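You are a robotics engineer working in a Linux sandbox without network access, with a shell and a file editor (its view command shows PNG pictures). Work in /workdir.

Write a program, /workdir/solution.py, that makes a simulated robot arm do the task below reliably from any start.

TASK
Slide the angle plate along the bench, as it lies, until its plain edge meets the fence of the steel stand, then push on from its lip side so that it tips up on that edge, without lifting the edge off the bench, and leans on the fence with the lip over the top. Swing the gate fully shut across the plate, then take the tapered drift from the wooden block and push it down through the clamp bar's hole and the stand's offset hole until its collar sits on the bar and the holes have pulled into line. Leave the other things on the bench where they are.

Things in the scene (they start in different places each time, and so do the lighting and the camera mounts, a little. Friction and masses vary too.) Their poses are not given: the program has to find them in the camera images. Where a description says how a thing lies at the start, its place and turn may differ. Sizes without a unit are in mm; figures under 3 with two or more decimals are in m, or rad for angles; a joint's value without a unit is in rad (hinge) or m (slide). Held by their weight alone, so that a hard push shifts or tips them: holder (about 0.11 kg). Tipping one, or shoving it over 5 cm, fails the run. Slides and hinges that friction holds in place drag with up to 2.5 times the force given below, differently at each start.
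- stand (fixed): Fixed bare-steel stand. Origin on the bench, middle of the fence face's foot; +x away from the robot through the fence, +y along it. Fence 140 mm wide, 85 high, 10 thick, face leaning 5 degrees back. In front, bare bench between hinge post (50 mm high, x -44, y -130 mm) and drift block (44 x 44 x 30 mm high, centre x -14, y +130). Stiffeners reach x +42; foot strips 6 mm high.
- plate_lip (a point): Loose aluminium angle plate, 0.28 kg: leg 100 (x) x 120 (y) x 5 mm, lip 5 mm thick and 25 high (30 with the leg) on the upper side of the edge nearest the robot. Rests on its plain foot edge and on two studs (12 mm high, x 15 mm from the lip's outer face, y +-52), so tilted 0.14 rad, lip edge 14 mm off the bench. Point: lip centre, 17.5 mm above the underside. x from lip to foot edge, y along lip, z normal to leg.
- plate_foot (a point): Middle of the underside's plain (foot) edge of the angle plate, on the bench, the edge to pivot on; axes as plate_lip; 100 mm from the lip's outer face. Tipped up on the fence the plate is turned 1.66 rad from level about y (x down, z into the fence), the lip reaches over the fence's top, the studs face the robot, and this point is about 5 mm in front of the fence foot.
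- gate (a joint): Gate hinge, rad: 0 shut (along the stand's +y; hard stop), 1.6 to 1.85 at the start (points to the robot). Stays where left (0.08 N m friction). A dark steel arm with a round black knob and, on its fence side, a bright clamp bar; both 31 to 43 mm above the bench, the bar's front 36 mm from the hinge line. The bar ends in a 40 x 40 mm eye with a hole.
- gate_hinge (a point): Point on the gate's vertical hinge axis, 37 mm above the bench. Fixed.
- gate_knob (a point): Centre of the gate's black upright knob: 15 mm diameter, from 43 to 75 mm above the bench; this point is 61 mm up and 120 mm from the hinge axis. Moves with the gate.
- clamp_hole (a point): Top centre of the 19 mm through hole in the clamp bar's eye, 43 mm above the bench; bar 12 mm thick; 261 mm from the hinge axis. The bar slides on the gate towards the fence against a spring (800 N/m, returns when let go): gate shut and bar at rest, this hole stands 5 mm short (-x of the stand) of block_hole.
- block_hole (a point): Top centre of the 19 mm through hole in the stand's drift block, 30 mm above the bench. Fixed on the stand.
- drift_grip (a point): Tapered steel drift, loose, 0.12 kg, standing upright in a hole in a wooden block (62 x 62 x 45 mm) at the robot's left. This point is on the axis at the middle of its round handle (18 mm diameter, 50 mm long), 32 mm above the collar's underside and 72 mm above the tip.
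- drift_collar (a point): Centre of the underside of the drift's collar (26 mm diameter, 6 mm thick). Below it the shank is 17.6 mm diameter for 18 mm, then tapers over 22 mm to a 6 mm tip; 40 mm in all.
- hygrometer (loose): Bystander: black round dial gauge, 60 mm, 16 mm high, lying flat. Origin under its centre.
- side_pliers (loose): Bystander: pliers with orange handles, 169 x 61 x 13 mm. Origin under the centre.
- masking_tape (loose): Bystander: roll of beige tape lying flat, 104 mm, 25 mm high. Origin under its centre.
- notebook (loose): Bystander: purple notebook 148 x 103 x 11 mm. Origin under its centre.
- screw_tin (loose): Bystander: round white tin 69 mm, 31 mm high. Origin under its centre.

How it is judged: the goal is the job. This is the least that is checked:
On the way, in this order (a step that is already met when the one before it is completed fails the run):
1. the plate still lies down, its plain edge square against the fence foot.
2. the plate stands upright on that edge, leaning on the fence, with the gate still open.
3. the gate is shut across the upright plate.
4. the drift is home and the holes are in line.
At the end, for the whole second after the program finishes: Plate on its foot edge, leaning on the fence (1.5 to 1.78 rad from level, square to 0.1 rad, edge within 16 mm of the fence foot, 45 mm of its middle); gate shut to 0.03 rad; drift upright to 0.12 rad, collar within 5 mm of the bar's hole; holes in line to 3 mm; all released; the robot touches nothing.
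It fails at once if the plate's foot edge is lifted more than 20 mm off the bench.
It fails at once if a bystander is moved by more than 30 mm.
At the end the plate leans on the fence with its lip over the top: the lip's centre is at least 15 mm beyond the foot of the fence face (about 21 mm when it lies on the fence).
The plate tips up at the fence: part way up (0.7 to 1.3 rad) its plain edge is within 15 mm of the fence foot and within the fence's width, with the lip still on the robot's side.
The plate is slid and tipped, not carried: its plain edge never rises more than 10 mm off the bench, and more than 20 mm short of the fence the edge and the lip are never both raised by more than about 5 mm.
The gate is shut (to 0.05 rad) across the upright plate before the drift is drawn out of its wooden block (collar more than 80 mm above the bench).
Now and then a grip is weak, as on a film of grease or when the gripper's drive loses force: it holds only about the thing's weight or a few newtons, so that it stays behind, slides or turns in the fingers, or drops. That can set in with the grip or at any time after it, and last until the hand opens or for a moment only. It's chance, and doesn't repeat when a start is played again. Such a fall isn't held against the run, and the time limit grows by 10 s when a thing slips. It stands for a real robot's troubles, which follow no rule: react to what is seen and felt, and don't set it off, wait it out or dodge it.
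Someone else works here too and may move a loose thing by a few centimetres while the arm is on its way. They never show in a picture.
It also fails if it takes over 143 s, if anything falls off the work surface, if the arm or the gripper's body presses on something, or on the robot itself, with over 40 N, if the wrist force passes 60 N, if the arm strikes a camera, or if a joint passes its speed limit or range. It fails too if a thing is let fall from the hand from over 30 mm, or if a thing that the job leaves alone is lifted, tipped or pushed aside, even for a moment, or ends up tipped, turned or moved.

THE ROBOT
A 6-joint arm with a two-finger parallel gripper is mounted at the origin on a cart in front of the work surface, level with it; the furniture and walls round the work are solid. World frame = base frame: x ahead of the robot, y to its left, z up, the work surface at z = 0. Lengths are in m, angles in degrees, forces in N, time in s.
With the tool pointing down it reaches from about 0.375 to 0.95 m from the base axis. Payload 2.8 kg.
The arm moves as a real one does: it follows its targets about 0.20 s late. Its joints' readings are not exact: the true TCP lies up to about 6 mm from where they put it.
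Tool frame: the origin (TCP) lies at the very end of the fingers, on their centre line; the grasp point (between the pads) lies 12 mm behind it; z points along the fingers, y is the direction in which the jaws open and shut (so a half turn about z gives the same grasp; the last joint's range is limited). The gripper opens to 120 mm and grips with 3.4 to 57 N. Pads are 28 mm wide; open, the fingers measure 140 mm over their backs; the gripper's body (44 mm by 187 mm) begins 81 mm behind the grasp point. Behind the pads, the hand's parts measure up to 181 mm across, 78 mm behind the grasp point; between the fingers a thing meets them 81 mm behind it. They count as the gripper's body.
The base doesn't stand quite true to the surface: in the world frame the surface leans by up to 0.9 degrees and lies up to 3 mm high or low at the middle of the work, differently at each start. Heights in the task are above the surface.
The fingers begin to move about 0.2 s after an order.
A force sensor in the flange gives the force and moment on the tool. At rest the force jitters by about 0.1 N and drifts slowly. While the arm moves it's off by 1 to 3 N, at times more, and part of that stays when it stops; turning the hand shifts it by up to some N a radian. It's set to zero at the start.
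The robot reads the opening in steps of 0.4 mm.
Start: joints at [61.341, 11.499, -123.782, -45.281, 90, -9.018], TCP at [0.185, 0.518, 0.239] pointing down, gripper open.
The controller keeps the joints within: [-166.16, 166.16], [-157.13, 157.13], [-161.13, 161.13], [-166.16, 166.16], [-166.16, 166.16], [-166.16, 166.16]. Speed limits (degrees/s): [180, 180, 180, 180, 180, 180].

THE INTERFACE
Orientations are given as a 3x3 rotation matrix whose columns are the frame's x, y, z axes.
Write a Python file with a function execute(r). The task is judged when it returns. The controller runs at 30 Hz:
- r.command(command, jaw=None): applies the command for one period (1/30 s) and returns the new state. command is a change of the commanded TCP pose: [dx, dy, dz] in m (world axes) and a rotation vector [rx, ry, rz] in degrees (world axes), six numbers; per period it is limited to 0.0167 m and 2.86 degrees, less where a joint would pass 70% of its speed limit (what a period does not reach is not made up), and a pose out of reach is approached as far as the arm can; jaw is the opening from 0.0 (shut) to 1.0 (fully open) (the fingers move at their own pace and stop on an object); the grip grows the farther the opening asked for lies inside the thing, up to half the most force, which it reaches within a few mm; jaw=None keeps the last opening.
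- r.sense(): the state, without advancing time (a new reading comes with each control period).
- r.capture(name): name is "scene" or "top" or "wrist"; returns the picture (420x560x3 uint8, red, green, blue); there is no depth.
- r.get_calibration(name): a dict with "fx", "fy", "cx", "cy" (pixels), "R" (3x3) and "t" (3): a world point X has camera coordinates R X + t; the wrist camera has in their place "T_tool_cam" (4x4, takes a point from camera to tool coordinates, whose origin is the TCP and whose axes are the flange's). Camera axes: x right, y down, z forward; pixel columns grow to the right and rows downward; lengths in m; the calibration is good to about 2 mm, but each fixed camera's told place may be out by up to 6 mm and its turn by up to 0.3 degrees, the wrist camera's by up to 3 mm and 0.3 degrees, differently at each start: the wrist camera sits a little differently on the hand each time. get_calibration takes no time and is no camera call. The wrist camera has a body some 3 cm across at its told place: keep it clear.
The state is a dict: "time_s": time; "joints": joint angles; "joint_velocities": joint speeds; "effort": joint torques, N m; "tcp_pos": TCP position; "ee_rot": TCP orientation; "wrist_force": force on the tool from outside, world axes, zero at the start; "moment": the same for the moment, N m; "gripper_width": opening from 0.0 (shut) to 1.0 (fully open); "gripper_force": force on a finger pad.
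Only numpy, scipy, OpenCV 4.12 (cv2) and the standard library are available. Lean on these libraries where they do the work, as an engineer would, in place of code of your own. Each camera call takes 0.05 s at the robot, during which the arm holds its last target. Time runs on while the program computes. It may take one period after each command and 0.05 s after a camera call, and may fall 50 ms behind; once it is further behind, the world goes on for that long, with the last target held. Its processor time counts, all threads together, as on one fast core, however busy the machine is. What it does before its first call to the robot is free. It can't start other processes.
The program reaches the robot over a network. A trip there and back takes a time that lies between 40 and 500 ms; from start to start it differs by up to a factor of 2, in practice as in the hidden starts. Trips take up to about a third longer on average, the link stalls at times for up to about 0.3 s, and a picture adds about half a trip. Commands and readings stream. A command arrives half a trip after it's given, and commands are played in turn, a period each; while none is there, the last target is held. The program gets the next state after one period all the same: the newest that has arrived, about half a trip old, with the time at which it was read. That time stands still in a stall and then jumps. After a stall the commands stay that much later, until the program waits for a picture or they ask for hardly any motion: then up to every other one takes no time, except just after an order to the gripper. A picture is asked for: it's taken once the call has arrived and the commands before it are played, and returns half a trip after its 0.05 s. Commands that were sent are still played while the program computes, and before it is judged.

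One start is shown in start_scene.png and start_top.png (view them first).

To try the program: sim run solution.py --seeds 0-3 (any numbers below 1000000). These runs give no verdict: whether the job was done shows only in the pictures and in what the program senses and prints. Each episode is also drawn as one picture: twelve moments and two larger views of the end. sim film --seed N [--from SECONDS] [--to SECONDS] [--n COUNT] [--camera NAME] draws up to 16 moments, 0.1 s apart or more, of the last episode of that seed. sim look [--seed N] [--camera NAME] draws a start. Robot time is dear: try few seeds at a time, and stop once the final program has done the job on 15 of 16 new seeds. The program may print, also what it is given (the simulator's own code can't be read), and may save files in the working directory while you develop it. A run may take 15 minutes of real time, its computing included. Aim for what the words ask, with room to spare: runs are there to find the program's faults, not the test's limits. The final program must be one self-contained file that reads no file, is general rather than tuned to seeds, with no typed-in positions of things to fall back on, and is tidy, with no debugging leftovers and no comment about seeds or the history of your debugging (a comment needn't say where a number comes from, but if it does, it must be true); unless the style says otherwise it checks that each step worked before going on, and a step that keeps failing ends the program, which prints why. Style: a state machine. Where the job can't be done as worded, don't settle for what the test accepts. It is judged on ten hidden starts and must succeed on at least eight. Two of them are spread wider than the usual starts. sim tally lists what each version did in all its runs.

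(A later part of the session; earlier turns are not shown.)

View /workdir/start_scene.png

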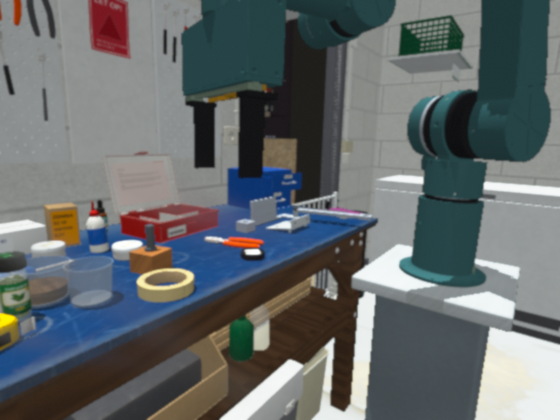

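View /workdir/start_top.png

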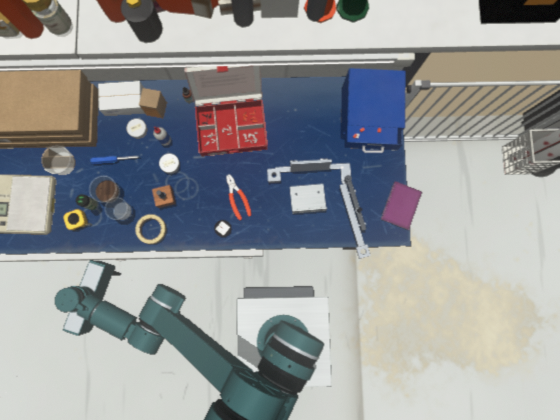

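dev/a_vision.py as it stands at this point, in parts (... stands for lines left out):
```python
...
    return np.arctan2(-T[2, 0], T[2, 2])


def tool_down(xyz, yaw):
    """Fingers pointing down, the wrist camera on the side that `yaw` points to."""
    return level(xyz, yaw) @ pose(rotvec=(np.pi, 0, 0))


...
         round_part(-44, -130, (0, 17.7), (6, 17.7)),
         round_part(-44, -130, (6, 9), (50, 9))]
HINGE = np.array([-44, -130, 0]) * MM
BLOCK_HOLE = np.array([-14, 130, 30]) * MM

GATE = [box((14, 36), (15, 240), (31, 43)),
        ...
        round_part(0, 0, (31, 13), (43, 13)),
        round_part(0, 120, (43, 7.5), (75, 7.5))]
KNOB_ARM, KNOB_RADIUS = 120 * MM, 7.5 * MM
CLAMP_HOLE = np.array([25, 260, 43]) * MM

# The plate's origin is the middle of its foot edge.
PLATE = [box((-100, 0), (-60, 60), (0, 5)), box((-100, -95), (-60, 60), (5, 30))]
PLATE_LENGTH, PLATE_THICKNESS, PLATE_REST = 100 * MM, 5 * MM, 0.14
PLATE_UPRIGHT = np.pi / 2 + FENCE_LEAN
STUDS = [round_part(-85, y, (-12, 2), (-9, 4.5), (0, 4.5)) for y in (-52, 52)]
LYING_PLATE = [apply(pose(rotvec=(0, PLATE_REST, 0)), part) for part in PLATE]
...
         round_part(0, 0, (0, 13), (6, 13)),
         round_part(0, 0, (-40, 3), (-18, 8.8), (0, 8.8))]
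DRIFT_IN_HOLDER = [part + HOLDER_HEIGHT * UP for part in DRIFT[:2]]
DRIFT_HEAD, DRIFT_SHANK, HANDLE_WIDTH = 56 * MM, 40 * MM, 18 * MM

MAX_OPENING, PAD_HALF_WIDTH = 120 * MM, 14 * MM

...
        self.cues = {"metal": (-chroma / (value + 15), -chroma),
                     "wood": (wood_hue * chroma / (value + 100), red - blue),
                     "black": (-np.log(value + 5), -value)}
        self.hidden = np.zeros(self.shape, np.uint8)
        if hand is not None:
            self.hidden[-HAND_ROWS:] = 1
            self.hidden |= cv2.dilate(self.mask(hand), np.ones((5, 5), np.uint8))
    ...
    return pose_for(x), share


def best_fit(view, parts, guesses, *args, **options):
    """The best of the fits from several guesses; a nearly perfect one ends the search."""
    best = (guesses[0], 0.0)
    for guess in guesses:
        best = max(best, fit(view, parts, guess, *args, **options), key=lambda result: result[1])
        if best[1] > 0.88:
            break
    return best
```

```bash
cd /workdir; python3 - <<'E'
s=open('dev/b_arm.py').read()
s=s.replace('''            if limit and np.linalg.norm(self.force) > limit:
                return False
''','''            if limit and np.linalg.norm(self.force) > limit:
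                self.back_off()
                return False
''')
s=s.replace('''    def move(self, T,''','''    def back_off(self):
        """Take the target back to where the arm really is."""
        start, end = self.target, self.tcp
        for u in np.linspace(0.25, 1, 4):
            self.step(blend(start, end, u))

    def move(self, T,''')
a=s.index("    def travel("); b=s.index("    def settle(")
s=s[:a]+'''    def travel(self, T, opening=None):
        """Move through free space, keeping away from the base and from the last joint's limit."""
        twists = twist(self.target), twist(T)
        if abs(twists[1] - twists[0]) > 150 * DEG:
            halfway = (self.target[:3, 3] + T[:3, 3]) / 2
            self.travel(within_reach(tool_down(halfway, arm_heading(halfway) + np.mean(twists))), opening)
        start = self.target
        turn = Rotation.from_matrix(relative(start, T)[:3, :3]).magnitude()
        seconds = max(np.linalg.norm(T[:3, 3] - start[:3, 3]) / SPEED, 1.5 * turn / TURN_RATE) + 0.35

        def path(u):
            straight = blend(start, T, u)
            return blend(straight, within_reach(straight), min(1, 8 * u, 8 - 8 * u))

        self.follow(path, seconds, opening)

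'''+s[b:]
s=s.replace('''class Arm:''','''def arm_heading(point):
    """The first joint's angle with the tool over `point`."""
    return np.arctan2(point[1], point[0]) - np.arcsin(WRIST_OFFSET / np.hypot(*point[:2]))


def twist(T):
    """How far the last joint is turned from its middle with the tool at T."""
    return (yaw_of(T) - arm_heading(T[:3, 3])) % (2 * np.pi) - np.pi


class Arm:''')
s=s.replace("NEAREST_REACH, FARTHEST_REACH = 0.375, 0.85\n","NEAREST_REACH, FARTHEST_REACH = 0.375, 0.85\nWRIST_OFFSET, MAX_TWIST = 86 * MM, 155 * DEG\n")
s=s.replace("0.22, 50 * DEG","0.22, 65 * DEG")
s=s.replace('''    def view(self, image=None):
        image = self.picture() if image is None else image
        return View(image, self.calibration, self.tcp @ self.camera_mount,
                    placed(self.tcp, fingers(self.opening)))
''','''    def view(self, image=None, holding=False):
        """A wrist view with the fingers masked; a held thing is hidden by the nearer finger only."""
        image = self.picture() if image is None else image
        hand = fingers(self.opening)[:2 if holding else 4]
        return View(image, self.calibration, self.tcp @ self.camera_mount, placed(self.tcp, hand))
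''')
s=s.replace('''        view = View(image, self.calibration, told)
        view.hidden[-60:] = 1
''','''        view = View(image, self.calibration, told, hand=[])
''')
s=s.replace("        self.camera_mount = relative(seen, told)\n        self.target = self.tcp\n","        self.camera_mount = relative(seen, told)\n")
s=s.replace('''        self.state = self.robot.sense()
        return image''','''        self.state = self.robot.sense()
        if not self.in_step or np.linalg.norm(self.state["tcp_pos"] - self.target[:3, 3]) > 4 * MM:
            self.target, self.in_step = self.tcp, True
        return image''')
s=s.replace("        self.target = self.tcp\n        self.calibration","        self.target = self.tcp\n        self.in_step = False      # the first reading sags a little from the commanded pose\n        self.calibration")
s=s.replace('''    def tare(self):
        self.settle()
''','''    def tare(self):
        """Zero the force; the arm must be at rest."""
''')
open('dev/b_arm.py','w').write(s)

s=open('dev/a_vision.py').read()
s=s.replace('''def tool_down(xyz, yaw):
    """Fingers pointing down, the wrist camera on the side that `yaw` points to."""
    return level(xyz, yaw) @ pose(rotvec=(np.pi, 0, 0))''','''def tool_down(xyz, yaw, slant=0.0):
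    """Fingers pointing down; the wrist camera is on the side of `yaw`, and the fingers slant that way."""
    return level(xyz, yaw) @ pose(rotvec=(0, -slant, 0)) @ pose(rotvec=(np.pi, 0, 0))''')
s=s.replace('''DRIFT_HEAD, DRIFT_SHANK, HANDLE_WIDTH = 56 * MM, 40 * MM, 18 * MM
''','''DRIFT_SHANK, HANDLE_WIDTH = 40 * MM, 18 * MM
# Fallen over, it rests on its collar and its head with the tip along +x.
DRIFT_LYING = pose((0, 0, 13.4 * MM), (0, -94.6 * DEG, 0))
LYING_DRIFT = [apply(DRIFT_LYING, part) for part in DRIFT]
''')
open('dev/a_vision.py','w').write(s)
E
cat > dev/c_job.py <<'E'


# ---------------------------------------------------------------- the job

TRAVEL_HEIGHT = 135 * MM      # fingertips clear of the upright plate and the standing drift
PUSH_OPENING = 56 * MM        # both fingers bear on the lip, inside the studs
PUSH_HEIGHT = 6 * MM          # fingertips between the bench and the lip's lower corner
FINGER_BACK = 10 * MM
GRIP_HEIGHT = 16 * MM         # fingertips above the collar's underside
GATE_SHUT = 0.015
WORK_MIDDLE = level(((NEAREST_REACH + FARTHEST_REACH) / 2, 0, 0), 0)
ATTEMPTS = 4


class Failure(Exception):
    """The job cannot go on; the text says why."""


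def in_work_area(point):
    return point[0] > 0.3 and np.hypot(*point[:2]) < FARTHEST_REACH


def distance(A, B):
    return np.linalg.norm(A[:2, 3] - B[:2, 3])


def lip_corner(angle):
    """x and z, from the fence's foot, of the plate's rearmost corner while it tips against the fence."""
    foot = PLATE_THICKNESS * (np.cos(angle) * np.tan(FENCE_LEAN) - np.sin(angle))
    return foot - PLATE_LENGTH * np.cos(angle), PLATE_LENGTH * np.sin(angle)


class Job:
    """Each state is a method that returns the next state, or None when the job is done."""

    def __init__(self, robot):
        self.arm = Arm(robot)
        self.top = None               # the latest picture from above
        self.stand = self.plate = self.holder = self.drift = None
        self.gate_angle = None
        self.hole = None              # the block's hole, level with the top of the clamp bar
        self.in_hand = None           # the drift in the tool frame
        self.insert_yaw = 0.0
        self.not_holders = []
        self.lost_at = None
        self.complaint = ""

    def run(self):
        visits = {}
        state = self.survey
        while state:
            name = state.__name__
            visits[name] = visits.get(name, 0) + 1
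            if visits[name] > ATTEMPTS:
                raise Failure(f"{name} was tried {ATTEMPTS} times; the last problem: {self.complaint}")
            self.say(name)
            state = state()

    def say(self, text):
        print(f"{self.arm.state['time_s']:6.1f} s  {text}")

    def retry(self, state, complaint):
        self.complaint = complaint
        self.say("  " + complaint)
        return state

    # ---- what is known of the scene

    @property
    def gate(self):
        return self.stand @ level(HINGE, self.gate_angle)

    @property
    def fixtures(self):
        return placed(self.stand, STAND) + placed(self.gate, GATE)

    @property
    def plate_parts(self):
        return placed(self.plate, PLATE + STUDS)

    def over_stand(self, x, y, z):
        return tool_down(apply(self.stand, (x, y, z)), yaw_of(self.stand))

    def see_gate(self, view, angles, others=()):
        """Find the gate's angle, trying `angles` in turn."""
        guesses = [self.stand @ level(HINGE, angle) for angle in angles]
        gate, share = best_fit(view, GATE, guesses, (0, 0, 0, 0, 0, 5), enough=0.6,
                               others=placed(self.stand, STAND) + list(others))
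        self.say(f"DBG gate {share:.2f} {yaw_of(relative(self.stand, gate)):.3f}")
        if share > 0.4:
            self.gate_angle = yaw_of(relative(self.stand, gate))
        return share > 0.4

    def see_lying_plate(self, view, guess, radius):
        guesses = turned(guess, range(-36, 37, 4), about=(-PLATE_LENGTH / 2, 0, 0))
        rough, _ = search(view, LYING_PLATE, guesses, radius, others=self.fixtures)
        plate, share = fit(view, LYING_PLATE, rough, (5, 5, 1.5, 0, 0, 4), others=self.fixtures,
                           reaches=(14, 7, 3, 2))
        self.say(f"DBG plate {share:.2f} {dbg(relative(self.stand, plate))}")
        if share > 0.6:
            self.plate = plate
        return share > 0.6

    def see_upright_plate(self, view):
        plate, share = fit(view, PLATE + STUDS, self.plate, (1, 8, 3, 1, 3, 0), others=self.fixtures,
                           reaches=(16, 8, 4, 2))
        self.say(f"DBG upright {share:.2f} {dbg(relative(self.stand, plate))}")
        if share > 0.55:
            self.plate = plate
        return share > 0.55

    def plate_leans_on_fence(self):
        plate = relative(self.stand, self.plate)
        return plate[0, 3] > -10 * MM and apply(plate, LIP_CENTRE)[0] > 17 * MM

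    def see_hole(self, view, others=()):
        """Fit the stand again from close by, where the camera's errors are small."""
        others = placed(self.gate, GATE) + self.plate_parts + list(others)
        stand, share = fit(view, STAND, self.stand, (3, 3, 1, 0, 0, 0), others=others)
        self.say(f"DBG near {share:.2f} {dbg(relative(self.stand, stand))}")
        if share > 0.5:
            self.stand = stand
            self.hole = apply(stand, HOLE)
        return share > 0.5

    # ---- finding things

    def survey(self):
        """Rough place of the stand, from above."""
        self.top = self.arm.overhead()
        self.stand, score = search(self.top, STAND, turned(WORK_MIDDLE, range(-40, 41, 4)), 0.6,
                                   allowed=in_work_area)
        if score < 0.2:
            return self.retry(self.survey, "no stand in the top picture")
        return self.inspect

    def inspect(self):
        """One wrist picture of stand, gate and plate; it also calibrates the camera."""
        arm = self.arm
        arm.travel(self.over_stand(-75 * MM, -10 * MM, 0.23), MAX_OPENING)
        image = arm.picture()
        if not arm.calibrate(image):
            return self.retry(self.inspect, "the fingers are not where the camera should see them")
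        view = arm.view(image)
        rough, _ = search(view, STAND, turned(self.stand, range(-6, 7, 2)), 35 * MM)
        self.stand, share = fit(view, STAND, rough, (5, 5, 5, 0.5, 0.5, 2))
        self.say(f"DBG stand {share:.2f} {dbg(self.stand)} cam {dbg(arm.camera_mount @ np.linalg.inv(arm.calibration['T_tool_cam']))}")
        if share < 0.55:
            return self.retry(self.inspect, "the stand's outline does not fit")
        if not self.see_gate(view, (1.72, 1.62, 1.82, 1.52, 1.92, 2.02, 1.42)):
            return self.retry(self.inspect, "the open gate's outline does not fit")
        if not self.see_lying_plate(view, self.stand @ pose((-60 * MM, 0, 0)), 90 * MM):
            return self.retry(self.inspect, "no lying plate in front of the fence")
        return self.aim_at_plate

    # ---- the plate

    @staticmethod
    def pusher(plate, gap, height=PUSH_HEIGHT):
        """Tool pose with the fingers' front edges `gap` behind the lying plate."""
        x = -PLATE_LENGTH * np.cos(PLATE_REST) - PAD_HALF_WIDTH - gap
        return tool_down(apply(plate, (x, 0, height)), yaw_of(plate))

    def aim_at_plate(self):
        """Look again from close by, in case the plate was moved, and come down behind it."""
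        arm, before = self.arm, self.plate
        arm.travel(self.pusher(before, -25 * MM, 95 * MM), MAX_OPENING)
        if not self.see_lying_plate(arm.view(), before, 60 * MM):
            arm.rise_to(TRAVEL_HEIGHT)
            return self.retry(self.inspect, "lost sight of the plate")
        if distance(self.plate, before) > 10 * MM:
            return self.retry(self.aim_at_plate, "the plate has been moved")
        arm.move(self.pusher(self.plate, 12 * MM, 65 * MM), speed=0.12, opening=PUSH_OPENING)
        arm.move(self.pusher(self.plate, 12 * MM), speed=0.08)
        return self.slide_plate

    def slide_plate(self):
        """Push with both fingers, steering the plate square and towards the fence's middle."""
        arm = self.arm
        to_centre = pose((-60 * MM, 0, 0))
        start = relative(self.stand, self.plate @ to_centre)
        (x0, y0, z0), yaw0 = start[:3, 3], yaw_of(start)
        x1 = to_centre[0, 3] - 3.5 * MM
        run = max(x1 - x0, 0)
        sidestep = run * np.tan(np.clip(np.arctan2(-y0, run), yaw0 / 2 - 0.35, yaw0 / 2 + 0.35))

        def path(u):
            centre = level((x1 - (1 - u) * run, y0 + u * sidestep, z0), yaw0 * (1 - min(1, u / 0.85)))
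            return self.pusher(self.stand @ centre @ np.linalg.inv(to_centre), 0)

        arm.settle()
        arm.tare()
        clear = arm.move(path(0), speed=0.03, limit=15) and arm.follow(path, 1 + run / 0.035, limit=15)
        arm.settle()
        forward = self.stand[:3, 0]
        contact = arm.creep(forward, 9 * MM, 6, preload=0.4 * MM) if clear else None
        if contact is not None:
            x, y, _ = relative(self.stand, contact)[:3, 3]
            short = lip_corner(PLATE_REST)[0] - PAD_HALF_WIDTH - x
            self.say(f"DBG short {short/MM:.2f} {dbg(relative(self.stand, contact))}")
            if abs(short) < 4 * MM:
                self.plate = self.stand @ pose((-PLATE_THICKNESS, y, 0), (0, PLATE_UPRIGHT, 0))
                return self.tip_plate
        arm.move(shifted(arm.target, -forward * 10 * MM))
        arm.rise_to(TRAVEL_HEIGHT)
        return self.retry(self.inspect, "the plate did not meet the fence squarely")

    def tip_plate(self):
        """Push the lip's corner round its arc; the foot edge stays down at the fence's foot.

        Near the top the fingers lag below the arc, so that the last push is lower than the fence's top.
        """
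        arm = self.arm
        start, played = arm.target, []
        x0, z0 = lip_corner(PLATE_REST)

        def path(u):
            played.append(u)
            angle = PLATE_REST + u * (93 * DEG - PLATE_REST)
            x, z = lip_corner(angle)
            lag = 20 * MM * ease((angle - 58 * DEG) / (35 * DEG))
            return shifted(start, self.stand[:3, :3] @ (x - x0, 0, z - z0 - lag))

        arm.hold(0.4)
        if not arm.follow(path, 7, limit=35):
            reached = played[-1]
            arm.follow(lambda u: shifted(path(reached * (1 - u)), -self.stand[:3, 0] * 2 * MM), 1 + 3 * reached)
        arm.hold(0.2)
        arm.move(shifted(arm.target, -self.stand[:3, 0] * 25 * MM), speed=0.1)
        arm.rise_to(TRAVEL_HEIGHT)
        return self.check_plate

    def check_plate(self):
        arm = self.arm
        arm.travel(self.over_stand(-65 * MM, -10 * MM, 0.21), MAX_OPENING)
        view = arm.view()
        if not self.see_upright_plate(view):
            if self.see_lying_plate(view, self.stand, 60 * MM):
                return self.retry(self.aim_at_plate, "the plate did not stay up")
            return self.retry(self.check_plate, "the plate is neither upright nor lying")
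        if not self.plate_leans_on_fence():
            return self.retry(self.press_plate, "the plate stands off the fence")
        if not self.see_gate(view, [self.gate_angle], self.plate_parts):
            return self.retry(self.check_plate, "the gate's outline does not fit")
        return self.shut_gate

    def press_plate(self):
        """Push the upright plate flat against the fence."""
        arm = self.arm
        x, y, _ = apply(relative(self.stand, self.plate), (-35 * MM, 0, 0)) - (PAD_HALF_WIDTH, 0, 0)
        arm.travel(self.over_stand(x - 25 * MM, y, TRAVEL_HEIGHT), PUSH_OPENING)
        arm.move(self.over_stand(x - 25 * MM, y, 35 * MM), speed=0.12)
        arm.move(self.over_stand(-PAD_HALF_WIDTH - 6 * MM, y, 35 * MM), speed=0.03)
        arm.settle()
        arm.tare()
        arm.creep(self.stand[:3, 0], 8 * MM, 5)
        arm.move(shifted(arm.target, -self.stand[:3, 0] * 25 * MM), speed=0.1)
        arm.rise_to(TRAVEL_HEIGHT)
        return self.check_plate

    # ---- the gate

    def behind_knob(self, angle, height=53 * MM):
        """Shut fingers with the back of one against the knob when the gate stands at `angle`."""
        gate = self.stand @ level(HINGE, angle)
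        return tool_down(apply(gate, (-KNOB_RADIUS - FINGER_BACK, KNOB_ARM, height)),
                         yaw_of(self.stand) + angle - np.pi / 2)

    def shut_gate(self):
        """Push the knob round its arc, and the last few mm by feel up to the stop."""
        arm = self.arm
        first, last = self.gate_angle + 0.11, 0.025
        arm.travel(self.behind_knob(first, TRAVEL_HEIGHT), 0)
        arm.move(self.behind_knob(first), speed=0.12)
        arm.follow(lambda u: self.behind_knob(first + u * (last - first)), 1 + 2.2 * (first - last))
        arm.settle()
        arm.tare()
        forward = self.stand[:3, 0]
        contact = arm.creep(forward, 9 * MM, 4)
        self.say(f"DBG gate stop {dbg(relative(self.behind_knob(0), contact)) if contact is not None else None}")
        arm.move(shifted(arm.target, -forward * 10 * MM))
        arm.rise_to(TRAVEL_HEIGHT)
        self.gate_angle = 0.0
        return self.check_gate

    def check_gate(self):
        """From above the holes: is the gate shut, and where exactly is the block's hole?"""
        arm = self.arm
        arm.travel(self.over_stand(HOLE[0] - 20 * MM, HOLE[1] - 10 * MM, TRAVEL_HEIGHT), MAX_OPENING)
        view = arm.view()
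        if not (self.see_hole(view) and self.see_gate(view, np.arange(0, 0.5, 0.04), self.plate_parts)):
            return self.retry(self.check_gate, "the outlines round the holes do not fit")
        if self.gate_angle > GATE_SHUT:
            return self.retry(self.shut_gate, f"the gate is still {self.gate_angle:.3f} rad open")
        return self.find_holder

    # ---- fetching the drift

    def find_holder(self):
        """Rough place of the wooden block; after a miss, from a new top picture with the arm aside."""
        if self.not_holders:
            self.arm.travel(self.over_stand(*HINGE[:2], 0.23))
            self.top = self.arm.overhead()

        def allowed(point):
            return (in_work_area(point) and point[1] > 0
                    and all(np.linalg.norm(point[:2] - p[:2]) > 40 * MM for p in self.not_holders))

        self.holder, score = search(self.top, HOLDER, turned(WORK_MIDDLE, range(0, 90, 10)), 0.7, "wood",
                                    allowed=allowed, inlay=DRIFT_IN_HOLDER)
        if score < 0.08:
            raise Failure("no wooden block with a drift in the top picture")
        return self.aim_at_drift

    def aim_at_drift(self):
        """Look from just above the drift, and again if the block turns out to have been moved."""
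        arm, before = self.arm, self.holder
        arm.travel(within_reach(tool_down(before[:3, 3] + (-15 * MM, 0, TRAVEL_HEIGHT), 0)), MAX_OPENING)
        view = arm.view()
        rough, score = search(view, HOLDER, turned(before, range(0, 90, 5)), 90 * MM, "wood",
                              inlay=DRIFT_IN_HOLDER)
        holder, share = fit(view, HOLDER, rough, (5, 5, 2, 0, 0, 4), "wood",
                            others=placed(rough, DRIFT_IN_HOLDER))
        self.say(f"DBG holder {score:.2f} {share:.2f} {dbg(holder)} moved {distance(holder,before)/MM:.1f}")
        if share < 0.5:
            self.not_holders.append(before[:3, 3])
            return self.retry(self.find_holder, "that was not the wooden block")
        self.holder = level(holder[:3, 3], 0)
        if distance(holder, before) > 25 * MM:
            return self.retry(self.aim_at_drift, "the wooden block has been moved")
        if not self.see_drift_in(view, apply(self.holder, HOLDER_HEIGHT * UP), "metal"):
            self.lost_at = self.holder[:3, 3]
            return self.retry(self.find_fallen_drift, "the drift is not in its block")
        return self.take_drift

    def see_drift_in(self, view, mouth, material):
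        """Look for the drift standing in the hole whose mouth is given: right down, or stuck part way."""
        drift, share = fit(view, DRIFT[:2], pose(mouth), (1.5, 1.5, 2, 0, 0, 0), material, reaches=(6, 3, 2))
        self.say(f"DBG standing {share:.2f} {dbg(relative(pose(mouth), drift))}")
        if share < 0.75:
            raised = pose(16 * MM * UP)
            leans = [(0, 0, 0)] + [(a * np.cos(b), a * np.sin(b), 0) for a in (0.17, 0.34)
                                   for b in np.arange(0, 6, np.pi / 3)]
            foot, leaning_share = best_fit(view, placed(raised, DRIFT[:2]), [pose(mouth, lean) for lean in leans],
                                           (1, 1, 6, 6, 6, 0), material)
            self.say(f"DBG leaning {leaning_share:.2f} {dbg(relative(pose(mouth), foot @ raised))}")
            if leaning_share > share:
                drift, share = foot @ raised, leaning_share
        self.drift = drift
        return share > 0.65

    def take_drift(self):
        """Grip the standing drift's handle from above and draw it straight up."""
        arm = self.arm
        centre = apply(self.drift, (0, 0, GRIP_HEIGHT + 16 * MM))
        grip = tool_down(centre - 16 * MM * UP, 0)
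        lean = pitch_of(self.drift)
        self.in_hand = relative(grip, pose(centre, (0, lean, 0)) @ pose(-(GRIP_HEIGHT + 16 * MM) * UP))
        self.insert_yaw = 0.0
        arm.move(shifted(grip, 50 * MM * UP), speed=0.12, opening=80 * MM)
        arm.move(grip, speed=0.1)
        arm.hold(0.25)
        arm.hold(1.0, opening=0)
        arm.move(shifted(grip, 45 * MM * UP), speed=0.07)
        arm.rise_to(TRAVEL_HEIGHT)
        return self.carry_drift

    def holding(self):
        """Whether the handle is between the fingers; if not, note where that was first felt."""
        held = abs(self.arm.opening - HANDLE_WIDTH) < 4 * MM
        if not held:
            self.lost_at = self.arm.emptied_at
        return held

    def tool_for(self, height, short=0.0):
        """Tool pose that holds the drift upright with its collar `height` above the clamp bar."""
        drift = level(self.hole - self.stand[:3, 0] * short + height * UP, self.insert_yaw)
        return drift @ np.linalg.inv(self.in_hand)

    def carry_drift(self):
        """Bring the drift over the hole and see how it sits in the fingers."""
        arm = self.arm
        if self.holding():
            arm.travel(self.tool_for(DRIFT_SHANK + 35 * MM, 4 * MM))
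            view = arm.view(holding=True)
        if not self.holding():
            return self.retry(self.find_fallen_drift, "the drift slipped out of the fingers")
        expected = arm.tcp @ self.in_hand
        drift, share = fit(view, DRIFT, expected, (2, 0, 3, 0, 0.4, 0), None)
        self.say(f"DBG held {arm.opening/MM:.1f} {arm.state['gripper_force']:.1f} {share:.2f} {dbg(relative(expected, drift))}")
        if share < 0.65:
            pivot = pose((0, 0, 32 * MM))
            slips = [expected @ pivot @ pose(rotvec=(0, turn * DEG, 0)) @ pose(-(32 + slide) * MM * UP)
                     for turn in (0, -10, 10, -22, 22) for slide in (0, 8, 16, 24, 32)]
            drift, share = best_fit(view, DRIFT, slips, (3, 0, 5, 0, 4, 0), None, enough=0.8)
            self.say(f"DBG slipped {share:.2f} {dbg(relative(expected, drift))}")
        if share < 0.5:
            return self.retry(self.carry_drift, "cannot make out the drift in the fingers")
        self.in_hand = relative(arm.tcp, drift)
        if np.arccos(min(drift[2, 2], 1)) > 4 * DEG:
            return self.retry(self.carry_drift, "the drift has turned in the fingers")
        return self.insert_drift

    # ---- pinning the gate

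    def insert_drift(self):
        """Enter the bar's hole, cross to the block's as the taper goes in, and push the collar home."""
        arm = self.arm
        arm.tare()
        arm.move(self.tool_for(DRIFT_SHANK - 8 * MM, 3.5 * MM), speed=0.06)
        # A lighter grip lets the drift slide in the fingers rather than overload the wrist if it jams.
        light_grip = HANDLE_WIDTH - 2.5 * MM
        clear = (arm.move(self.tool_for(DRIFT_SHANK - 18 * MM), speed=0.02, opening=light_grip, limit=20)
                 and arm.move(self.tool_for(3.5 * MM), speed=0.02, limit=20))
        arm.settle()
        self.say(f"DBG light {arm.opening/MM:.1f} {arm.state['gripper_force']:.1f} {arm.force.round(1)}")
        if clear and arm.state["gripper_force"] > 0.5:
            contact = arm.creep(-UP, 16 * MM, 9)
            self.say(f"DBG seat {dbg(relative(self.tool_for(0), contact)) if contact is not None else None}")
        arm.hold(0.3)
        arm.hold(0.7, opening=50 * MM)
        arm.move(arm.target @ pose(-50 * MM * UP), speed=0.12)
        arm.rise_to(TRAVEL_HEIGHT)
        return self.check_job

    def check_job(self):
        """Look from the side of the hole, so that a drift standing proud would show."""
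        arm = self.arm
        arm.travel(self.over_stand(-45 * MM, 40 * MM, 0.17), MAX_OPENING)
        view = arm.view()
        seated = pose(self.hole)
        stand, share = fit(view, STAND, self.stand, (3, 3, 1, 0, 0, 0),
                           others=placed(self.gate, GATE) + self.plate_parts + placed(seated, DRIFT))
        seated = pose(apply(stand, HOLE))
        drift, share2 = fit(view, DRIFT[:2], seated, (0.15, 0.15, 4, 0.5, 0.5, 0), None, reaches=(6, 3, 2))
        self.say(f"DBG final {share:.2f} {share2:.2f} {dbg(relative(seated, drift))}")
        if share2 < 0.6 or drift[2, 3] - seated[2, 3] > 3.5 * MM:
            self.lost_at = self.hole
            return self.retry(self.find_fallen_drift, "the drift is not home")
        if not (self.see_upright_plate(view) and self.plate_leans_on_fence()):
            return self.retry(self.check_job, "the plate is not seen leaning on the fence")
        return None

    # ---- a drift that got away

    def find_fallen_drift(self):
        """It may stand in the wooden block or in the clamp's hole, or lie on the bench."""
        arm = self.arm
        arm.rise_to(TRAVEL_HEIGHT, opening=MAX_OPENING)
        for mouth, material in ((apply(self.holder, HOLDER_HEIGHT * UP), "metal"), (self.hole, None)):
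            if np.linalg.norm(mouth[:2] - self.lost_at[:2]) < 70 * MM:
                arm.travel(within_reach(tool_down((mouth[0] - 15 * MM, mouth[1], 0.145), 0)), MAX_OPENING)
                if self.see_drift_in(arm.view(), mouth, material):
                    return self.take_drift
        for dx, dy in ((0, 0), (-0.06, -0.2), (-0.06, 0.2), (0.14, 0)):
            spot = np.array([self.lost_at[0] + dx, self.lost_at[1] + dy, self.stand[2, 3]])
            arm.travel(within_reach(tool_down(spot + (-50 * MM, 0, 0.28), 0)), MAX_OPENING)
            if self.see_lying_drift(arm.view(), level(spot, 0), 0.3):
                return self.lay_drift_ready
        raise Failure("the drift fell and is nowhere to be seen")

    def see_lying_drift(self, view, guess, radius):
        """Try the likeliest few places, each both ways round."""
        others = self.fixtures + self.plate_parts
        tried, best = [], 0.0
        for _ in range(4):
            rough, score = search(view, LYING_DRIFT, turned(guess, range(0, 360, 8)), radius, others=others,
                                  allowed=lambda p: in_work_area(p) and all(
                                      np.linalg.norm(p[:2] - q[:2]) > 35 * MM for q in tried))
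            tried.append(apply(rough, (-12 * MM, 0, 0)))
            drift, share = best_fit(view, LYING_DRIFT, turned(rough, (0, 180), about=(-12 * MM, 0, 0)),
                                    (6, 6, 3, 0, 2, 6), others=others, reaches=(12, 6, 3, 2))
            self.say(f"DBG lying {score:.2f} {share:.2f} {dbg(drift)}")
            if share > best:
                self.drift, best = drift, share
            if best > 0.75:
                break
        return best > 0.55

    def lay_drift_ready(self):
        """Pick the lying drift up and lay it where the plate was, its tip to the robot's left."""
        arm = self.arm

        def grip(along, height):
            point = apply(self.drift, (-along, 0, 0)) + height * UP
            T = tool_down(point, yaw_of(self.drift))
            return tool_down(point, arm_heading(point) + np.clip(twist(T), -MAX_TWIST, MAX_TWIST))

        arm.travel(within_reach(grip(30 * MM, TRAVEL_HEIGHT)), MAX_OPENING)
        view = arm.view()
        if not self.see_lying_drift(view, self.drift, 80 * MM):
            self.lost_at = self.drift[:3, 3]
            return self.retry(self.find_fallen_drift, "lost sight of the fallen drift")

        def clutter(choice):
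            """Share of the fingers' landing places that is not bare bench."""
            landing = grip(choice[0], 0)
            blades = [box((-15, 15), (s * choice[1] / MM / 2, s * (choice[1] / MM / 2 + 11)), (0,)) for s in (-1, 1)]
            return 1 - view.bench[view.mask(placed(landing, blades)) > 0].mean()

        choices = [(along * MM, width * MM) for width in (40, 30) for along in (30, 24, 38, 46)]
        along, width = min(choices, key=lambda choice: round(clutter(choice), 1))
        self.say(f"DBG clutter {[round(clutter(c),2) for c in choices]}")
        if clutter((along, width)) > 0.3:
            raise Failure("the fallen drift lies too close to something else to be gripped")
        arm.move(grip(along, 50 * MM), opening=width)
        arm.move(grip(along, 4 * MM), speed=0.05)
        arm.hold(0.25)
        arm.hold(0.8, opening=0)
        arm.rise_to(70 * MM, speed=0.12)
        self.drift = self.stand @ level((-155 * MM, 40 * MM, 0), np.pi / 2)
        arm.travel(grip(along, 70 * MM))
        arm.settle()
        if not self.holding():
            return self.retry(self.find_fallen_drift, "the lying drift slipped out of the fingers")
        arm.move(grip(along, 7 * MM), speed=0.08)
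        return self.regrip_aslant

    def regrip_aslant(self):
        """Let the drift lie between the fingers and take it aslant, so that the hand can turn it upright."""
        arm = self.arm
        self.insert_yaw = yaw_of(self.drift)
        grip = tool_down(apply(self.drift, (-25 * MM, 0, 13 * MM)), self.insert_yaw, slant=47 * DEG)
        arm.hold(0.2)
        arm.hold(0.5, opening=32 * MM)
        arm.move(shifted(grip, 3 * MM * UP))
        arm.move(grip)
        arm.hold(0.2)
        arm.hold(0.8, opening=0)
        self.in_hand = relative(grip, self.drift @ DRIFT_LYING)
        arm.rise_to(TRAVEL_HEIGHT, speed=0.15)
        beside = self.stand @ pose((-155 * MM, HOLE[1], TRAVEL_HEIGHT))
        arm.travel(tool_down(beside[:3, 3], self.insert_yaw, slant=-47 * DEG))
        return self.carry_drift


def execute(r):
    cv2.setNumThreads(1)
    try:
        Job(r).run()
        print("Done: the plate leans on the fence, the gate is shut and the drift is home.")
    except Failure as failure:
        print(f"Gave up: {failure}")
E
python3 - <<'E'
s=open('/workdir/dev/a_vision.py').read()
s=s.replace("BLOCK_HOLE = np.array([-14, 130, 30]) * MM","HOLE = np.array([-14, 130, 43]) * MM       # the block's hole, level with the top of the clamp bar")
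s=s.replace("CLAMP_HOLE = np.array([25, 260, 43]) * MM\n","")
s=s.replace("PLATE_UPRIGHT =","LIP_CENTRE = np.array([-97.5, 0, 17.5]) * MM\nPLATE_UPRIGHT =")
s=s.replace('''def best_fit(view, parts, guesses, *args, **options):
    """The best of the fits from several guesses; a nearly perfect one ends the search."""''','''def best_fit(view, parts, guesses, *args, enough=0.88, **options):
    """The best of the fits from several guesses; one that is good `enough` ends the search."""''').replace("best[1] > 0.88","best[1] > enough")
s=s.replace("        self.hidden = np.zeros(self.shape, np.uint8)\n","        self.bench = (blue - red) / (value + 15) > 0.15\n        self.hidden = np.zeros(self.shape, np.uint8)\n")
open('/workdir/dev/a_vision.py','w').write(s)
s=open('/workdir/dev/b_arm.py').read()
s=s.replace("""        self.zero = np.zeros(3)
""","""        self.zero = np.zeros(3)
        self.emptied_at = None    # where the fingers last stood a handle's width apart
""")
s=s.replace("""        self.target = T

""","""        self.target = T
        if self.opening > HANDLE_WIDTH - 4 * MM:
            self.emptied_at = self.state["tcp_pos"]

""")
open('/workdir/dev/b_arm.py','w').write(s)
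E
cat > dev/ik.py <<'E'
import sys; sys.path.insert(0,'dev')
from a_vision import *
np.set_printoptions(precision=0,suppress=True,linewidth=170)
off=np.array([[0,0,.1649],[0,.0216,.1649],[0,.0216,.4193],[0,.0216,.369],[0,.0216,.1],[0,-.12,.1],[0,-.12,0]])
ax=np.array([[0,0,1],[0,1,0],[0,-1,0],[0,1,0],[0,0,1],[0,-1,0.]]);M=np.array([[0,-1,0],[0,0,-1],[1,0,0.]])
def fk(q):
    T=np.eye(4)
    for j in range(6):T=T@pose(off[j],ax[j]*q[j])
    T=T@pose(off[6]);T[:3,:3]=T[:3,:3]@M;return T
def ik(T,q=np.radians([-10,41,-138,-88,90,-10])):
    def f(q):
        D=relative(T,fk(q));return np.r_[D[:3,3],.3*Rotation.from_matrix(D[:3,:3]).as_rotvec()]
    r=least_squares(f,q);return np.degrees(r.x),r.cost<1e-8
if __name__=='__main__':
  for sx,sy,yaw in((.55,-.17,-8),(.55,-.05,8),(.53,0,-10),(.53,-.2,10),(.67,0,8),(.67,-.2,-8)):
    S=level((sx,sy,0),yaw*DEG);y=yaw*DEG+np.pi/2;print(sx,sy,yaw)
    for p,sl in(((-.155,.015,.013),47),((-.155,.015,.135),47),((-.155,.07,.135),0),((-.155,.13,.135),-47),((-.014,.13,.067),-47)):
        print('   ',p,sl,*ik(tool_down(apply(S,p),y,sl*DEG)))
E
python3 dev/ik.py; sh dev/build.sh; sim run dev/trial.py --seeds 1-4
```

```text
0.55 -0.17 -8
    (-0.155, 0.015, 0.013) 47 [ -50.   38. -133.  -46.  123. -143.] True
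    (-0.155, 0.015, 0.135) 47 [ -50.   17. -132.  -23.  123. -143.] True
    (-0.155, 0.07, 0.135) 0 [ -23.   16. -150.  -76.   90. -105.] True
    (-0.155, 0.13, 0.135) -47 [   9.   24. -141.  -58.   46.  -66.] True
    (-0.014, 0.13, 0.067) -47 [   5.   44. -120.  -61.   44.  -72.] True
0.55 -0.05 8
    (-0.155, 0.015, 0.013) 47 [ -39.   37. -134.  -42.  120. -148.] True
    (-0.155, 0.015, 0.135) 47 [ -39.   16. -132.  -19.  120. -148.] True
    (-0.155, 0.07, 0.135) 0 [ -13.   14. -154.  -78.   90. -111.] True
    (-0.155, 0.13, 0.135) -47 [  21.   24. -148.  -69.   45.  -71.] True
    (-0.014, 0.13, 0.067) -47 [  18.   44. -127.  -70.   44.  -76.] True
0.53 0 -10
    (-0.155, 0.015, 0.013) 47 [ -34.   51. -152.  -89.  132. -123.] True
    (-0.155, 0.015, 0.135) 47 [ -34.  136. -206. -229.  132. -123.] True
    (-0.155, 0.07, 0.135) 0 [   1.   15. -152.  -77.   90.  -79.] True
    (-0.155, 0.13, 0.135) -47 [  28.   23. -123.  -23.   55.  -41.] True
    (-0.014, 0.13, 0.067) -47 [  20.   41. -108.  -31.   51.  -49.] True
0.53 -0.2 10
    (-0.155, 0.015, 0.013) 47 [ -52.   39. -118.  -24.  110. -160.] True
    (-0.155, 0.015, 0.135) 47 [ -52.   23. -116.   -5.  110. -160.] True
    (-0.155, 0.07, 0.135) 0 [ -36.   15. -152.  -77.   90. -136.] True
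    (-0.155, 0.13, 0.135) -47 [  -2.  181. -200. -304.   44. -108.] True
    (-0.014, 0.13, 0.067) -47 [   1.   57. -136. -112.   44. -102.] True
0.67 0 8
    (-0.155, 0.015, 0.013) 47 [ -27.   43. -120.  -42.  127. -136.] True
    (-0.155, 0.015, 0.135) 47 [ -27.   26. -120.  -24.  127. -136.] True
    (-0.155, 0.07, 0.135) 0 [  -4.   23. -135.  -68.   90. -102.] True
    (-0.155, 0.13, 0.135) -47 [  22.   31. -128.  -54.   45.  -70.] True
    (-0.014, 0.13, 0.067) -47 [  19.   50. -104.  -52.   44.  -74.] True
0.67 -0.2 -8
    (-0.155, 0.015, 0.013) 47 [ -43.   45. -115.  -39.  127. -135.] True
    (-0.155, 0.015, 0.135) 47 [ -43.   29. -115.  -22.  127. -135.] True
    (-0.155, 0.07, 0.135) 0 [ -21.   25. -130.  -65.   90. -103.] True
    (-0.155, 0.13, 0.135) -47 [   4.   33. -124.  -55.   44.  -73.] True
    (-0.014, 0.13, 0.067) -47 [   1.   52. -100.  -52.   44.  -76.] True
seed 1: ran (131.82 s, 2.86 s of it while the program computed)
  peaks (forces smoothed over 0.04 s; joint_speed as a share of its limit): {'wrist_N': 15.79, 'joint_speed': 0.26}
  printed:
    /workdir/data/run_446924.pkl
       0.0 s  survey
       0.0 s  inspect
       5.7 s  DBG stand 0.92 [613.0, -32.9, -3.9, -0.3, 0.8, 6.2] cam [0.4, 1.5, 0.2, -0.0, 0.0, 0.0]
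       5.7 s  DBG gate 0.50 1.736
       5.7 s  DBG plate 1.00 [-67.1, 5.9, -0.2, -0.0, -0.0, -2.0]
       5.7 s  aim_at_plate
       8.4 s  DBG plate 1.00 [-68.2, 7.0, -1.1, -0.0, -0.0, -2.0]
      10.4 s  slide_plate
      19.4 s  DBG short -0.98 [-112.3, 0.0, 4.9, -179.8, -0.0, -1.3]
      19.4 s  tip_plate
      27.8 s  check_plate
      29.7 s  DBG upright 0.92 [-8.6, 0.1, 0.1, 0.0, 97.4, -0.0]
      29.7 s  DBG gate 0.55 1.735
      29.7 s  shut_gate
      41.6 s  DBG gate stop [0.5, -1.1, 0.0, -0.0, 0.0, -1.4]
      42.6 s  check_gate
      46.0 s  DBG near 0.91 [0.7, -0.4, -1.0, -0.0, -0.0, 0.0]
      46.0 s  DBG gate 0.86 -0.001
      46.0 s  find_holder
      46.0 s  aim_at_drift
      48.6 s  DBG holder 0.22 1.00 [488.0, 230.5, -5.0, 0.0, 0.0, 83.5] moved 15.9
      48.6 s  DBG standing 0.83 [0.8, 0.1, -3.5, 0.0, 0.0, 0.0]
      48.6 s  take_drift
      52.5 s  carry_drift
      54.7 s  DBG held 17.2 28.5 0.77 [-0.7, 0.0, 2.8, -0.0, 0.8, 0.0]
      54.7 s  insert_drift
      58.7 s  DBG light 17.2 28.5 [-3.  -0.7  1. ]
      63.8 s  DBG seat [-0.0, 0.0, 2.2, 0.0, -0.0, 0.0]
      65.8 s  check_job
      67.8 s  DBG final 0.92 0.42 [-0.2, -0.1, 2.4, 1.2, -1.2, 0.0]
      67.8 s    the drift is not home
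      67.8 s  find_fallen_drift
      69.8 s  DBG standing 0.96 [-1.2, 0.4, 1.4, 0.0, 0.0, 0.0]
      69.8 s  take_drift
      73.6 s  carry_drift
      75.1 s  DBG held 17.2 28.5 0.73 [-1.5, 0.0, -2.3, -0.0, -0.8, 0.0]
      75.1 s  insert_drift
      80.4 s  DBG light 17.2 28.5 [ 5.4 -0.6  4.7]
      84.6 s  DBG seat [0.0, -0.0, 0.5, -0.0, 0.0, 0.0]
      86.6 s  check_job
      88.5 s  DBG final 0.93 0.56 [-0.2, -0.1, 2.2, 1.1, -1.1, 0.0]
      88.5 s    the drift is not home
      88.5 s  find_fallen_drift
      90.4 s  DBG standing 0.97 [-1.2, 0.3, 0.8, 0.0, 0.0, 0.0]
      90.4 s  take_drift
      94.3 s  carry_drift
      95.8 s  DBG held 17.2 28.5 0.72 [-1.5, 0.0, -2.0, -0.0, -0.7, 0.0]
      95.8 s  insert_drift
      99.8 s  DBG light 17.2 28.5 [-3.9  0.2  1.4]
     104.7 s  DBG seat [0.0, -0.0, 1.8, -0.0, -0.0, 0.0]
     106.7 s  check_job
     108.6 s  DBG final 0.92 0.51 [-0.2, -0.2, 2.2, 1.3, -1.3, 0.0]
     108.6 s    the drift is not home
     108.6 s  find_fallen_drift
     110.4 s  DBG standing 0.97 [-1.3, 0.2, 1.0, 0.0, 0.0, 0.0]
     110.4 s  take_drift
     114.3 s  carry_drift
     115.7 s  DBG held 17.2 28.5 0.77 [-1.4, 0.0, -2.1, 0.0, -0.7, -0.0]
     115.7 s  insert_drift
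     119.6 s  DBG light 17.2 28.5 [-3.8  0.2  0.9]
     124.2 s  DBG seat [0.0, -0.0, 1.6, -0.0, -0.0, 0.0]
     126.2 s  check_job
     128.2 s  DBG final 0.90 0.51 [-0.2, -0.2, 2.4, 1.2, -1.2, 0.0]
     128.2 s    the drift is not home
     128.2 s  find_fallen_drift
     130.1 s  DBG standing 0.97 [-1.2, 0.1, 0.9, 0.0, 0.0, 0.0]
    Gave up: take_drift was tried 4 times; the last problem: the drift is not home
seed 2: ran (129.12 s, 2.38 s of it while the program computed)
  peaks (forces smoothed over 0.04 s; joint_speed as a share of its limit): {'wrist_N': 19.53, 'joint_speed': 0.27}
  printed:
    /workdir/data/run_446924.pkl
       0.0 s  survey
       0.0 s  inspect
       6.3 s  DBG stand 0.92 [554.7, -195.7, -4.3, -0.1, 0.1, -5.8] cam [1.5, -0.8, -0.2, 0.0, -0.0, 0.0]
       6.3 s  DBG gate 0.44 1.665
       6.3 s  DBG plate 1.00 [-60.5, 9.6, -0.0, -0.0, -0.0, -10.1]
       6.3 s  aim_at_plate
       9.1 s  DBG plate 1.00 [-62.1, 10.8, -1.2, 0.0, -0.0, -10.2]
      10.9 s  slide_plate
      19.3 s  DBG short -0.47 [-112.8, 0.0, 4.8, -179.9, -0.0, -0.2]
      19.3 s  tip_plate
      27.8 s  check_plate
      29.6 s  DBG upright 0.99 [-5.6, 0.5, -0.7, 0.0, 95.2, -0.1]
      29.6 s  DBG gate 0.44 1.662
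      29.6 s  shut_gate
      41.2 s  DBG gate stop [0.5, -0.4, -0.0, 0.0, 0.0, -1.4]
      42.2 s  check_gate
      45.8 s  DBG near 0.92 [-0.0, 0.3, -0.6, -0.0, -0.0, -0.0]
      45.8 s  DBG gate 0.68 0.002
      45.8 s  find_holder
      45.8 s  aim_at_drift
      49.4 s  DBG holder 0.25 1.00 [450.7, 292.2, -0.3, 0.0, 0.0, 65.6] moved 13.8
      49.4 s  DBG standing 0.96 [-0.5, -0.5, -3.5, 0.0, 0.0, 0.0]
      49.4 s  take_drift
      53.1 s  carry_drift
      56.3 s  DBG held 17.2 28.5 0.85 [0.3, 0.0, 2.0, -0.0, 0.4, 0.0]
      56.3 s  insert_drift
      60.4 s  DBG light 17.2 28.5 [-3.4 -1.5  1.6]
      64.4 s  DBG seat [-0.0, 0.0, 0.7, -0.0, -0.0, -0.0]
      66.4 s  check_job
      68.3 s  DBG final 0.97 0.18 [-0.1, -0.1, 2.0, 0.3, -0.6, 0.0]
      68.3 s    the drift is not home
      68.3 s  find_fallen_drift
      70.3 s  DBG standing 0.92 [-2.0, -0.7, 2.6, 0.0, 0.0, 0.0]
      70.3 s  take_drift
      74.2 s  carry_drift
      75.7 s  DBG held 17.2 28.5 0.80 [-0.7, 0.0, -1.9, 0.0, -0.7, -0.0]
      75.7 s  insert_drift
      79.9 s  DBG light 17.2 28.5 [-3.6 -1.6  0.6]
      83.7 s  DBG seat [-0.0, -0.0, -0.1, -0.0, 0.0, 0.0]
      85.7 s  check_job
      87.6 s  DBG final 0.97 0.21 [-0.1, -0.1, 2.1, 0.3, -0.6, 0.0]
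      87.6 s    the drift is not home
      87.6 s  find_fallen_drift
      89.6 s  DBG standing 0.89 [-2.1, -0.7, 2.7, 0.0, 0.0, 0.0]
      89.6 s  take_drift
      93.4 s  carry_drift
      94.9 s  DBG held 17.2 28.5 0.79 [-0.5, 0.0, -1.9, 0.0, -0.8, -0.0]
      94.9 s  insert_drift
      99.0 s  DBG light 17.2 28.5 [-4.1 -2.   1.2]
     102.7 s  DBG seat [-0.0, -0.0, -0.2, -0.0, 0.0, -0.0]
     104.7 s  check_job
     106.6 s  DBG final 0.97 0.18 [-0.1, -0.1, 2.3, 0.3, -0.6, 0.0]
     106.6 s    the drift is not home
     106.6 s  find_fallen_drift
     108.6 s  DBG standing 0.91 [-2.1, -0.6, 2.9, 0.0, 0.0, 0.0]
     108.6 s  take_drift
     112.4 s  carry_drift
     113.9 s  DBG held 17.2 28.5 0.73 [-0.6, 0.0, -2.1, -0.0, -0.8, 0.0]
     113.9 s  insert_drift
     118.1 s  DBG light 17.2 28.5 [-3.7 -2.2  0.9]
     121.7 s  DBG seat [-0.0, -0.0, -0.2, -0.0, 0.0, -0.0]
     123.7 s  check_job
     125.6 s  DBG final 0.97 0.18 [-0.1, -0.1, 2.9, 0.3, -0.6, 0.0]
     125.6 s    the drift is not home
     125.6 s  find_fallen_drift
     127.5 s  DBG standing 0.91 [-2.0, -0.6, 2.8, 0.0, 0.0, 0.0]
    Gave up: take_drift was tried 4 times; the last problem: the drift is not home
seed 3: ran (123.61 s, 2.12 s of it while the program computed)
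  peaks (forces smoothed over 0.04 s; joint_speed as a share of its limit): {'wrist_N': 17.02, 'joint_speed': 0.26}
  printed:
    /workdir/data/run_446924.pkl
       0.0 s  survey
       0.0 s  inspect
       5.7 s  DBG stand 0.93 [609.0, -116.6, -2.2, -0.4, -0.5, 2.5] cam [-0.9, -0.6, 1.0, 0.0, 0.0, 0.0]
       5.7 s  DBG gate 0.51 1.623
       5.7 s  DBG plate 1.00 [-55.1, 15.2, -0.4, 0.0, 0.0, 8.8]
       5.7 s  aim_at_plate
       8.1 s  DBG plate 1.00 [-56.3, 15.9, -1.5, 0.0, 0.0, 8.8]
       9.9 s  slide_plate
      18.2 s  DBG short -0.77 [-112.5, 0.0, 4.5, -179.6, 0.0, 0.8]
      18.2 s  tip_plate
      26.6 s  check_plate
      28.3 s  DBG upright 1.00 [-5.3, 0.2, -0.7, 0.1, 95.2, -0.1]
      28.3 s  DBG gate 0.50 1.622
      28.3 s  shut_gate
      39.3 s  DBG gate stop [0.5, -0.4, -0.0, 0.0, 0.0, -1.4]
      40.2 s  check_gate
      43.6 s  DBG near 0.93 [0.5, -0.7, -0.8, 0.0, 0.0, 0.0]
      43.6 s  DBG gate 0.68 0.002
      43.6 s  find_holder
      43.6 s  aim_at_drift
      46.4 s  DBG holder 0.20 1.00 [414.0, 261.6, -2.6, 0.0, 0.0, 165.1] moved 1.5
      46.4 s  DBG standing 1.00 [-0.9, -0.3, -3.2, 0.0, 0.0, 0.0]
      46.4 s  take_drift
      50.2 s  carry_drift
      52.9 s  DBG held 17.2 28.5 0.69 [-0.5, 0.0, 0.5, -0.0, 0.3, 0.0]
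      52.9 s  insert_drift
      56.9 s  DBG light 17.2 28.5 [-3.1 -0.4  1. ]
      61.0 s  DBG seat [-0.0, 0.0, 0.6, -0.0, 0.0, 0.0]
      62.9 s  check_job
      64.7 s  DBG final 0.97 0.14 [-0.1, -0.0, 1.8, 0.1, -0.2, 0.0]
      64.7 s    the drift is not home
      64.7 s  find_fallen_drift
      66.5 s  DBG standing 0.68 [-2.3, -0.8, 0.1, 0.0, 0.0, 0.0]
      66.5 s  DBG leaning 0.96 [-2.0, -0.8, 0.8, 0.7, -3.1, 0.0]
      66.5 s  take_drift
      70.4 s  carry_drift
      71.8 s  DBG held 17.2 28.5 0.67 [-1.1, 0.0, -0.1, -0.0, 0.4, -0.0]
      71.8 s  insert_drift
      75.8 s  DBG light 17.2 28.5 [-3.1 -4.5  1.4]
      79.4 s  DBG seat [0.0, 0.0, 0.1, -0.0, 0.0, 0.0]
      81.4 s  check_job
      83.2 s  DBG final 0.97 0.10 [-0.1, -0.0, 2.4, 0.1, -0.1, 0.0]
      83.2 s    the drift is not home
      83.2 s  find_fallen_drift
      84.9 s  DBG standing 0.68 [-2.3, -0.5, 0.2, 0.0, 0.0, 0.0]
      84.9 s  DBG leaning 0.99 [-2.0, -0.5, 0.5, 0.6, -3.1, 0.0]
      84.9 s  take_drift
      88.8 s  carry_drift
      90.2 s  DBG held 17.2 28.5 0.67 [-0.9, 0.0, 0.1, -0.0, 0.2, 0.0]
      90.2 s  insert_drift
      94.4 s  DBG light 17.2 28.5 [-3.9 -3.5  1.5]
      98.0 s  DBG seat [0.0, 0.0, 0.1, -0.0, 0.0, -0.0]
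     100.0 s  check_job
     101.8 s  DBG final 0.96 0.08 [-0.1, -0.0, 3.8, -0.0, -0.2, 0.0]
     101.8 s    the drift is not home
     101.8 s  find_fallen_drift
     103.6 s  DBG standing 0.69 [-2.6, -0.8, 0.1, 0.0, 0.0, 0.0]
     103.6 s  DBG leaning 0.99 [-2.2, -0.8, 0.9, 0.6, -3.0, 0.0]
     103.6 s  take_drift
     107.5 s  carry_drift
     108.9 s  DBG held 17.2 28.5 0.69 [-0.8, 0.0, -0.2, 0.0, 0.2, -0.0]
     108.9 s  insert_drift
     112.8 s  DBG light 17.2 28.5 [-5.  -2.8  1.1]
     116.4 s  DBG seat [0.0, 0.0, 0.0, -0.0, 0.0, 0.0]
     118.4 s  check_job
     120.2 s  DBG final 0.96 0.13 [-0.1, -0.0, 3.4, 0.0, -0.2, 0.0]
     120.2 s    the drift is not home
     120.2 s  find_fallen_drift
     122.0 s  DBG standing 0.69 [-2.6, -0.8, 0.1, 0.0, 0.0, 0.0]
     122.0 s  DBG leaning 0.99 [-2.2, -0.8, 0.8, 0.7, -3.0, 0.0]
    Gave up: take_drift was tried 4 times; the last problem: the drift is not home
seed 4: ran (97.87 s, 2.48 s of it while the program computed)
  peaks (forces smoothed over 0.04 s; joint_speed as a share of its limit): {'wrist_N': 16.23, 'joint_speed': 0.26}
  printed:
    /workdir/data/run_446924.pkl
       0.0 s  survey
       0.0 s  inspect
       6.0 s  DBG stand 0.92 [599.0, -148.8, 0.5, -0.5, 0.6, -5.7] cam [-1.5, -0.7, -2.6, 0.0, -0.0, 0.0]
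       6.0 s  DBG gate 0.55 1.816
       6.0 s  DBG plate 1.00 [-60.1, -0.4, -0.2, 0.0, 0.0, -7.4]
       6.0 s  aim_at_plate
       8.7 s  DBG plate 1.00 [-61.4, 0.7, -1.2, -0.0, 0.0, -7.4]
      10.6 s  slide_plate
      19.2 s  DBG short -0.80 [-112.5, -0.0, 4.8, -179.5, -0.0, -0.9]
      19.2 s  tip_plate
      27.6 s  check_plate
      29.3 s  DBG upright 0.99 [-5.7, 0.6, -0.5, 0.0, 95.6, -0.0]
      29.3 s  DBG gate 0.58 1.815
      29.3 s  shut_gate
      41.2 s  DBG gate stop [0.5, -0.9, 0.0, -0.0, 0.0, -1.4]
      42.0 s  check_gate
      45.5 s  DBG near 0.95 [0.7, -0.2, -1.1, -0.0, -0.0, -0.0]
      45.5 s  DBG gate 0.90 0.001
      45.5 s  find_holder
      45.5 s  aim_at_drift
      49.0 s  DBG holder 0.22 1.00 [583.0, 409.8, -4.0, 0.0, 0.0, 81.9] moved 8.3
      49.0 s  DBG standing 0.73 [0.5, 0.2, -3.8, 0.0, 0.0, 0.0]
      49.0 s  DBG leaning 1.00 [-0.2, -0.2, -0.9, -1.1, 2.0, 0.0]
      49.0 s  take_drift
      53.0 s  carry_drift
      56.3 s  DBG held 17.2 28.5 0.81 [-0.5, 0.0, -0.6, 0.0, -0.7, 0.0]
      56.3 s  insert_drift
      60.4 s  DBG light 17.2 28.5 [-4.3 -0.3  1.6]
      65.5 s  DBG seat [-0.0, 0.0, 2.3, -0.0, -0.0, -0.0]
      67.5 s  check_job
      69.3 s  DBG final 0.96 0.28 [-0.3, -0.1, 1.7, 0.8, -1.6, 0.0]
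      69.3 s    the drift is not home
      69.3 s  find_fallen_drift
      71.3 s  DBG standing 0.90 [-2.0, -0.2, 2.4, 0.0, 0.0, 0.0]
      71.3 s  take_drift
      75.1 s  carry_drift
      76.5 s  DBG held 17.2 28.5 0.65 [-1.0, -0.0, -3.4, -0.0, -0.9, 0.0]
      76.5 s  insert_drift
      80.5 s  DBG light 17.2 26.7 [-0.5 -1.4  1.6]
      92.3 s  DBG seat None
      94.3 s  check_job
      96.1 s  DBG final 0.96 0.75 [-0.2, -0.0, -0.2, 0.5, -0.4, 0.0]
      96.1 s  DBG upright 0.96 [-5.9, 0.7, 0.6, -0.0, 95.5, 0.0]
    Done: the plate leans on the fence, the gate is shut and the drift is home.
seed 1 drawn, picture: /workdir/pics/film_7_1.png
seed 2 drawn, picture: /workdir/pics/film_7_2.png
seed 3 drawn, picture: /workdir/pics/film_7_3.png
seed 4 drawn, picture: /workdir/pics/film_7_4.png
4 run
```

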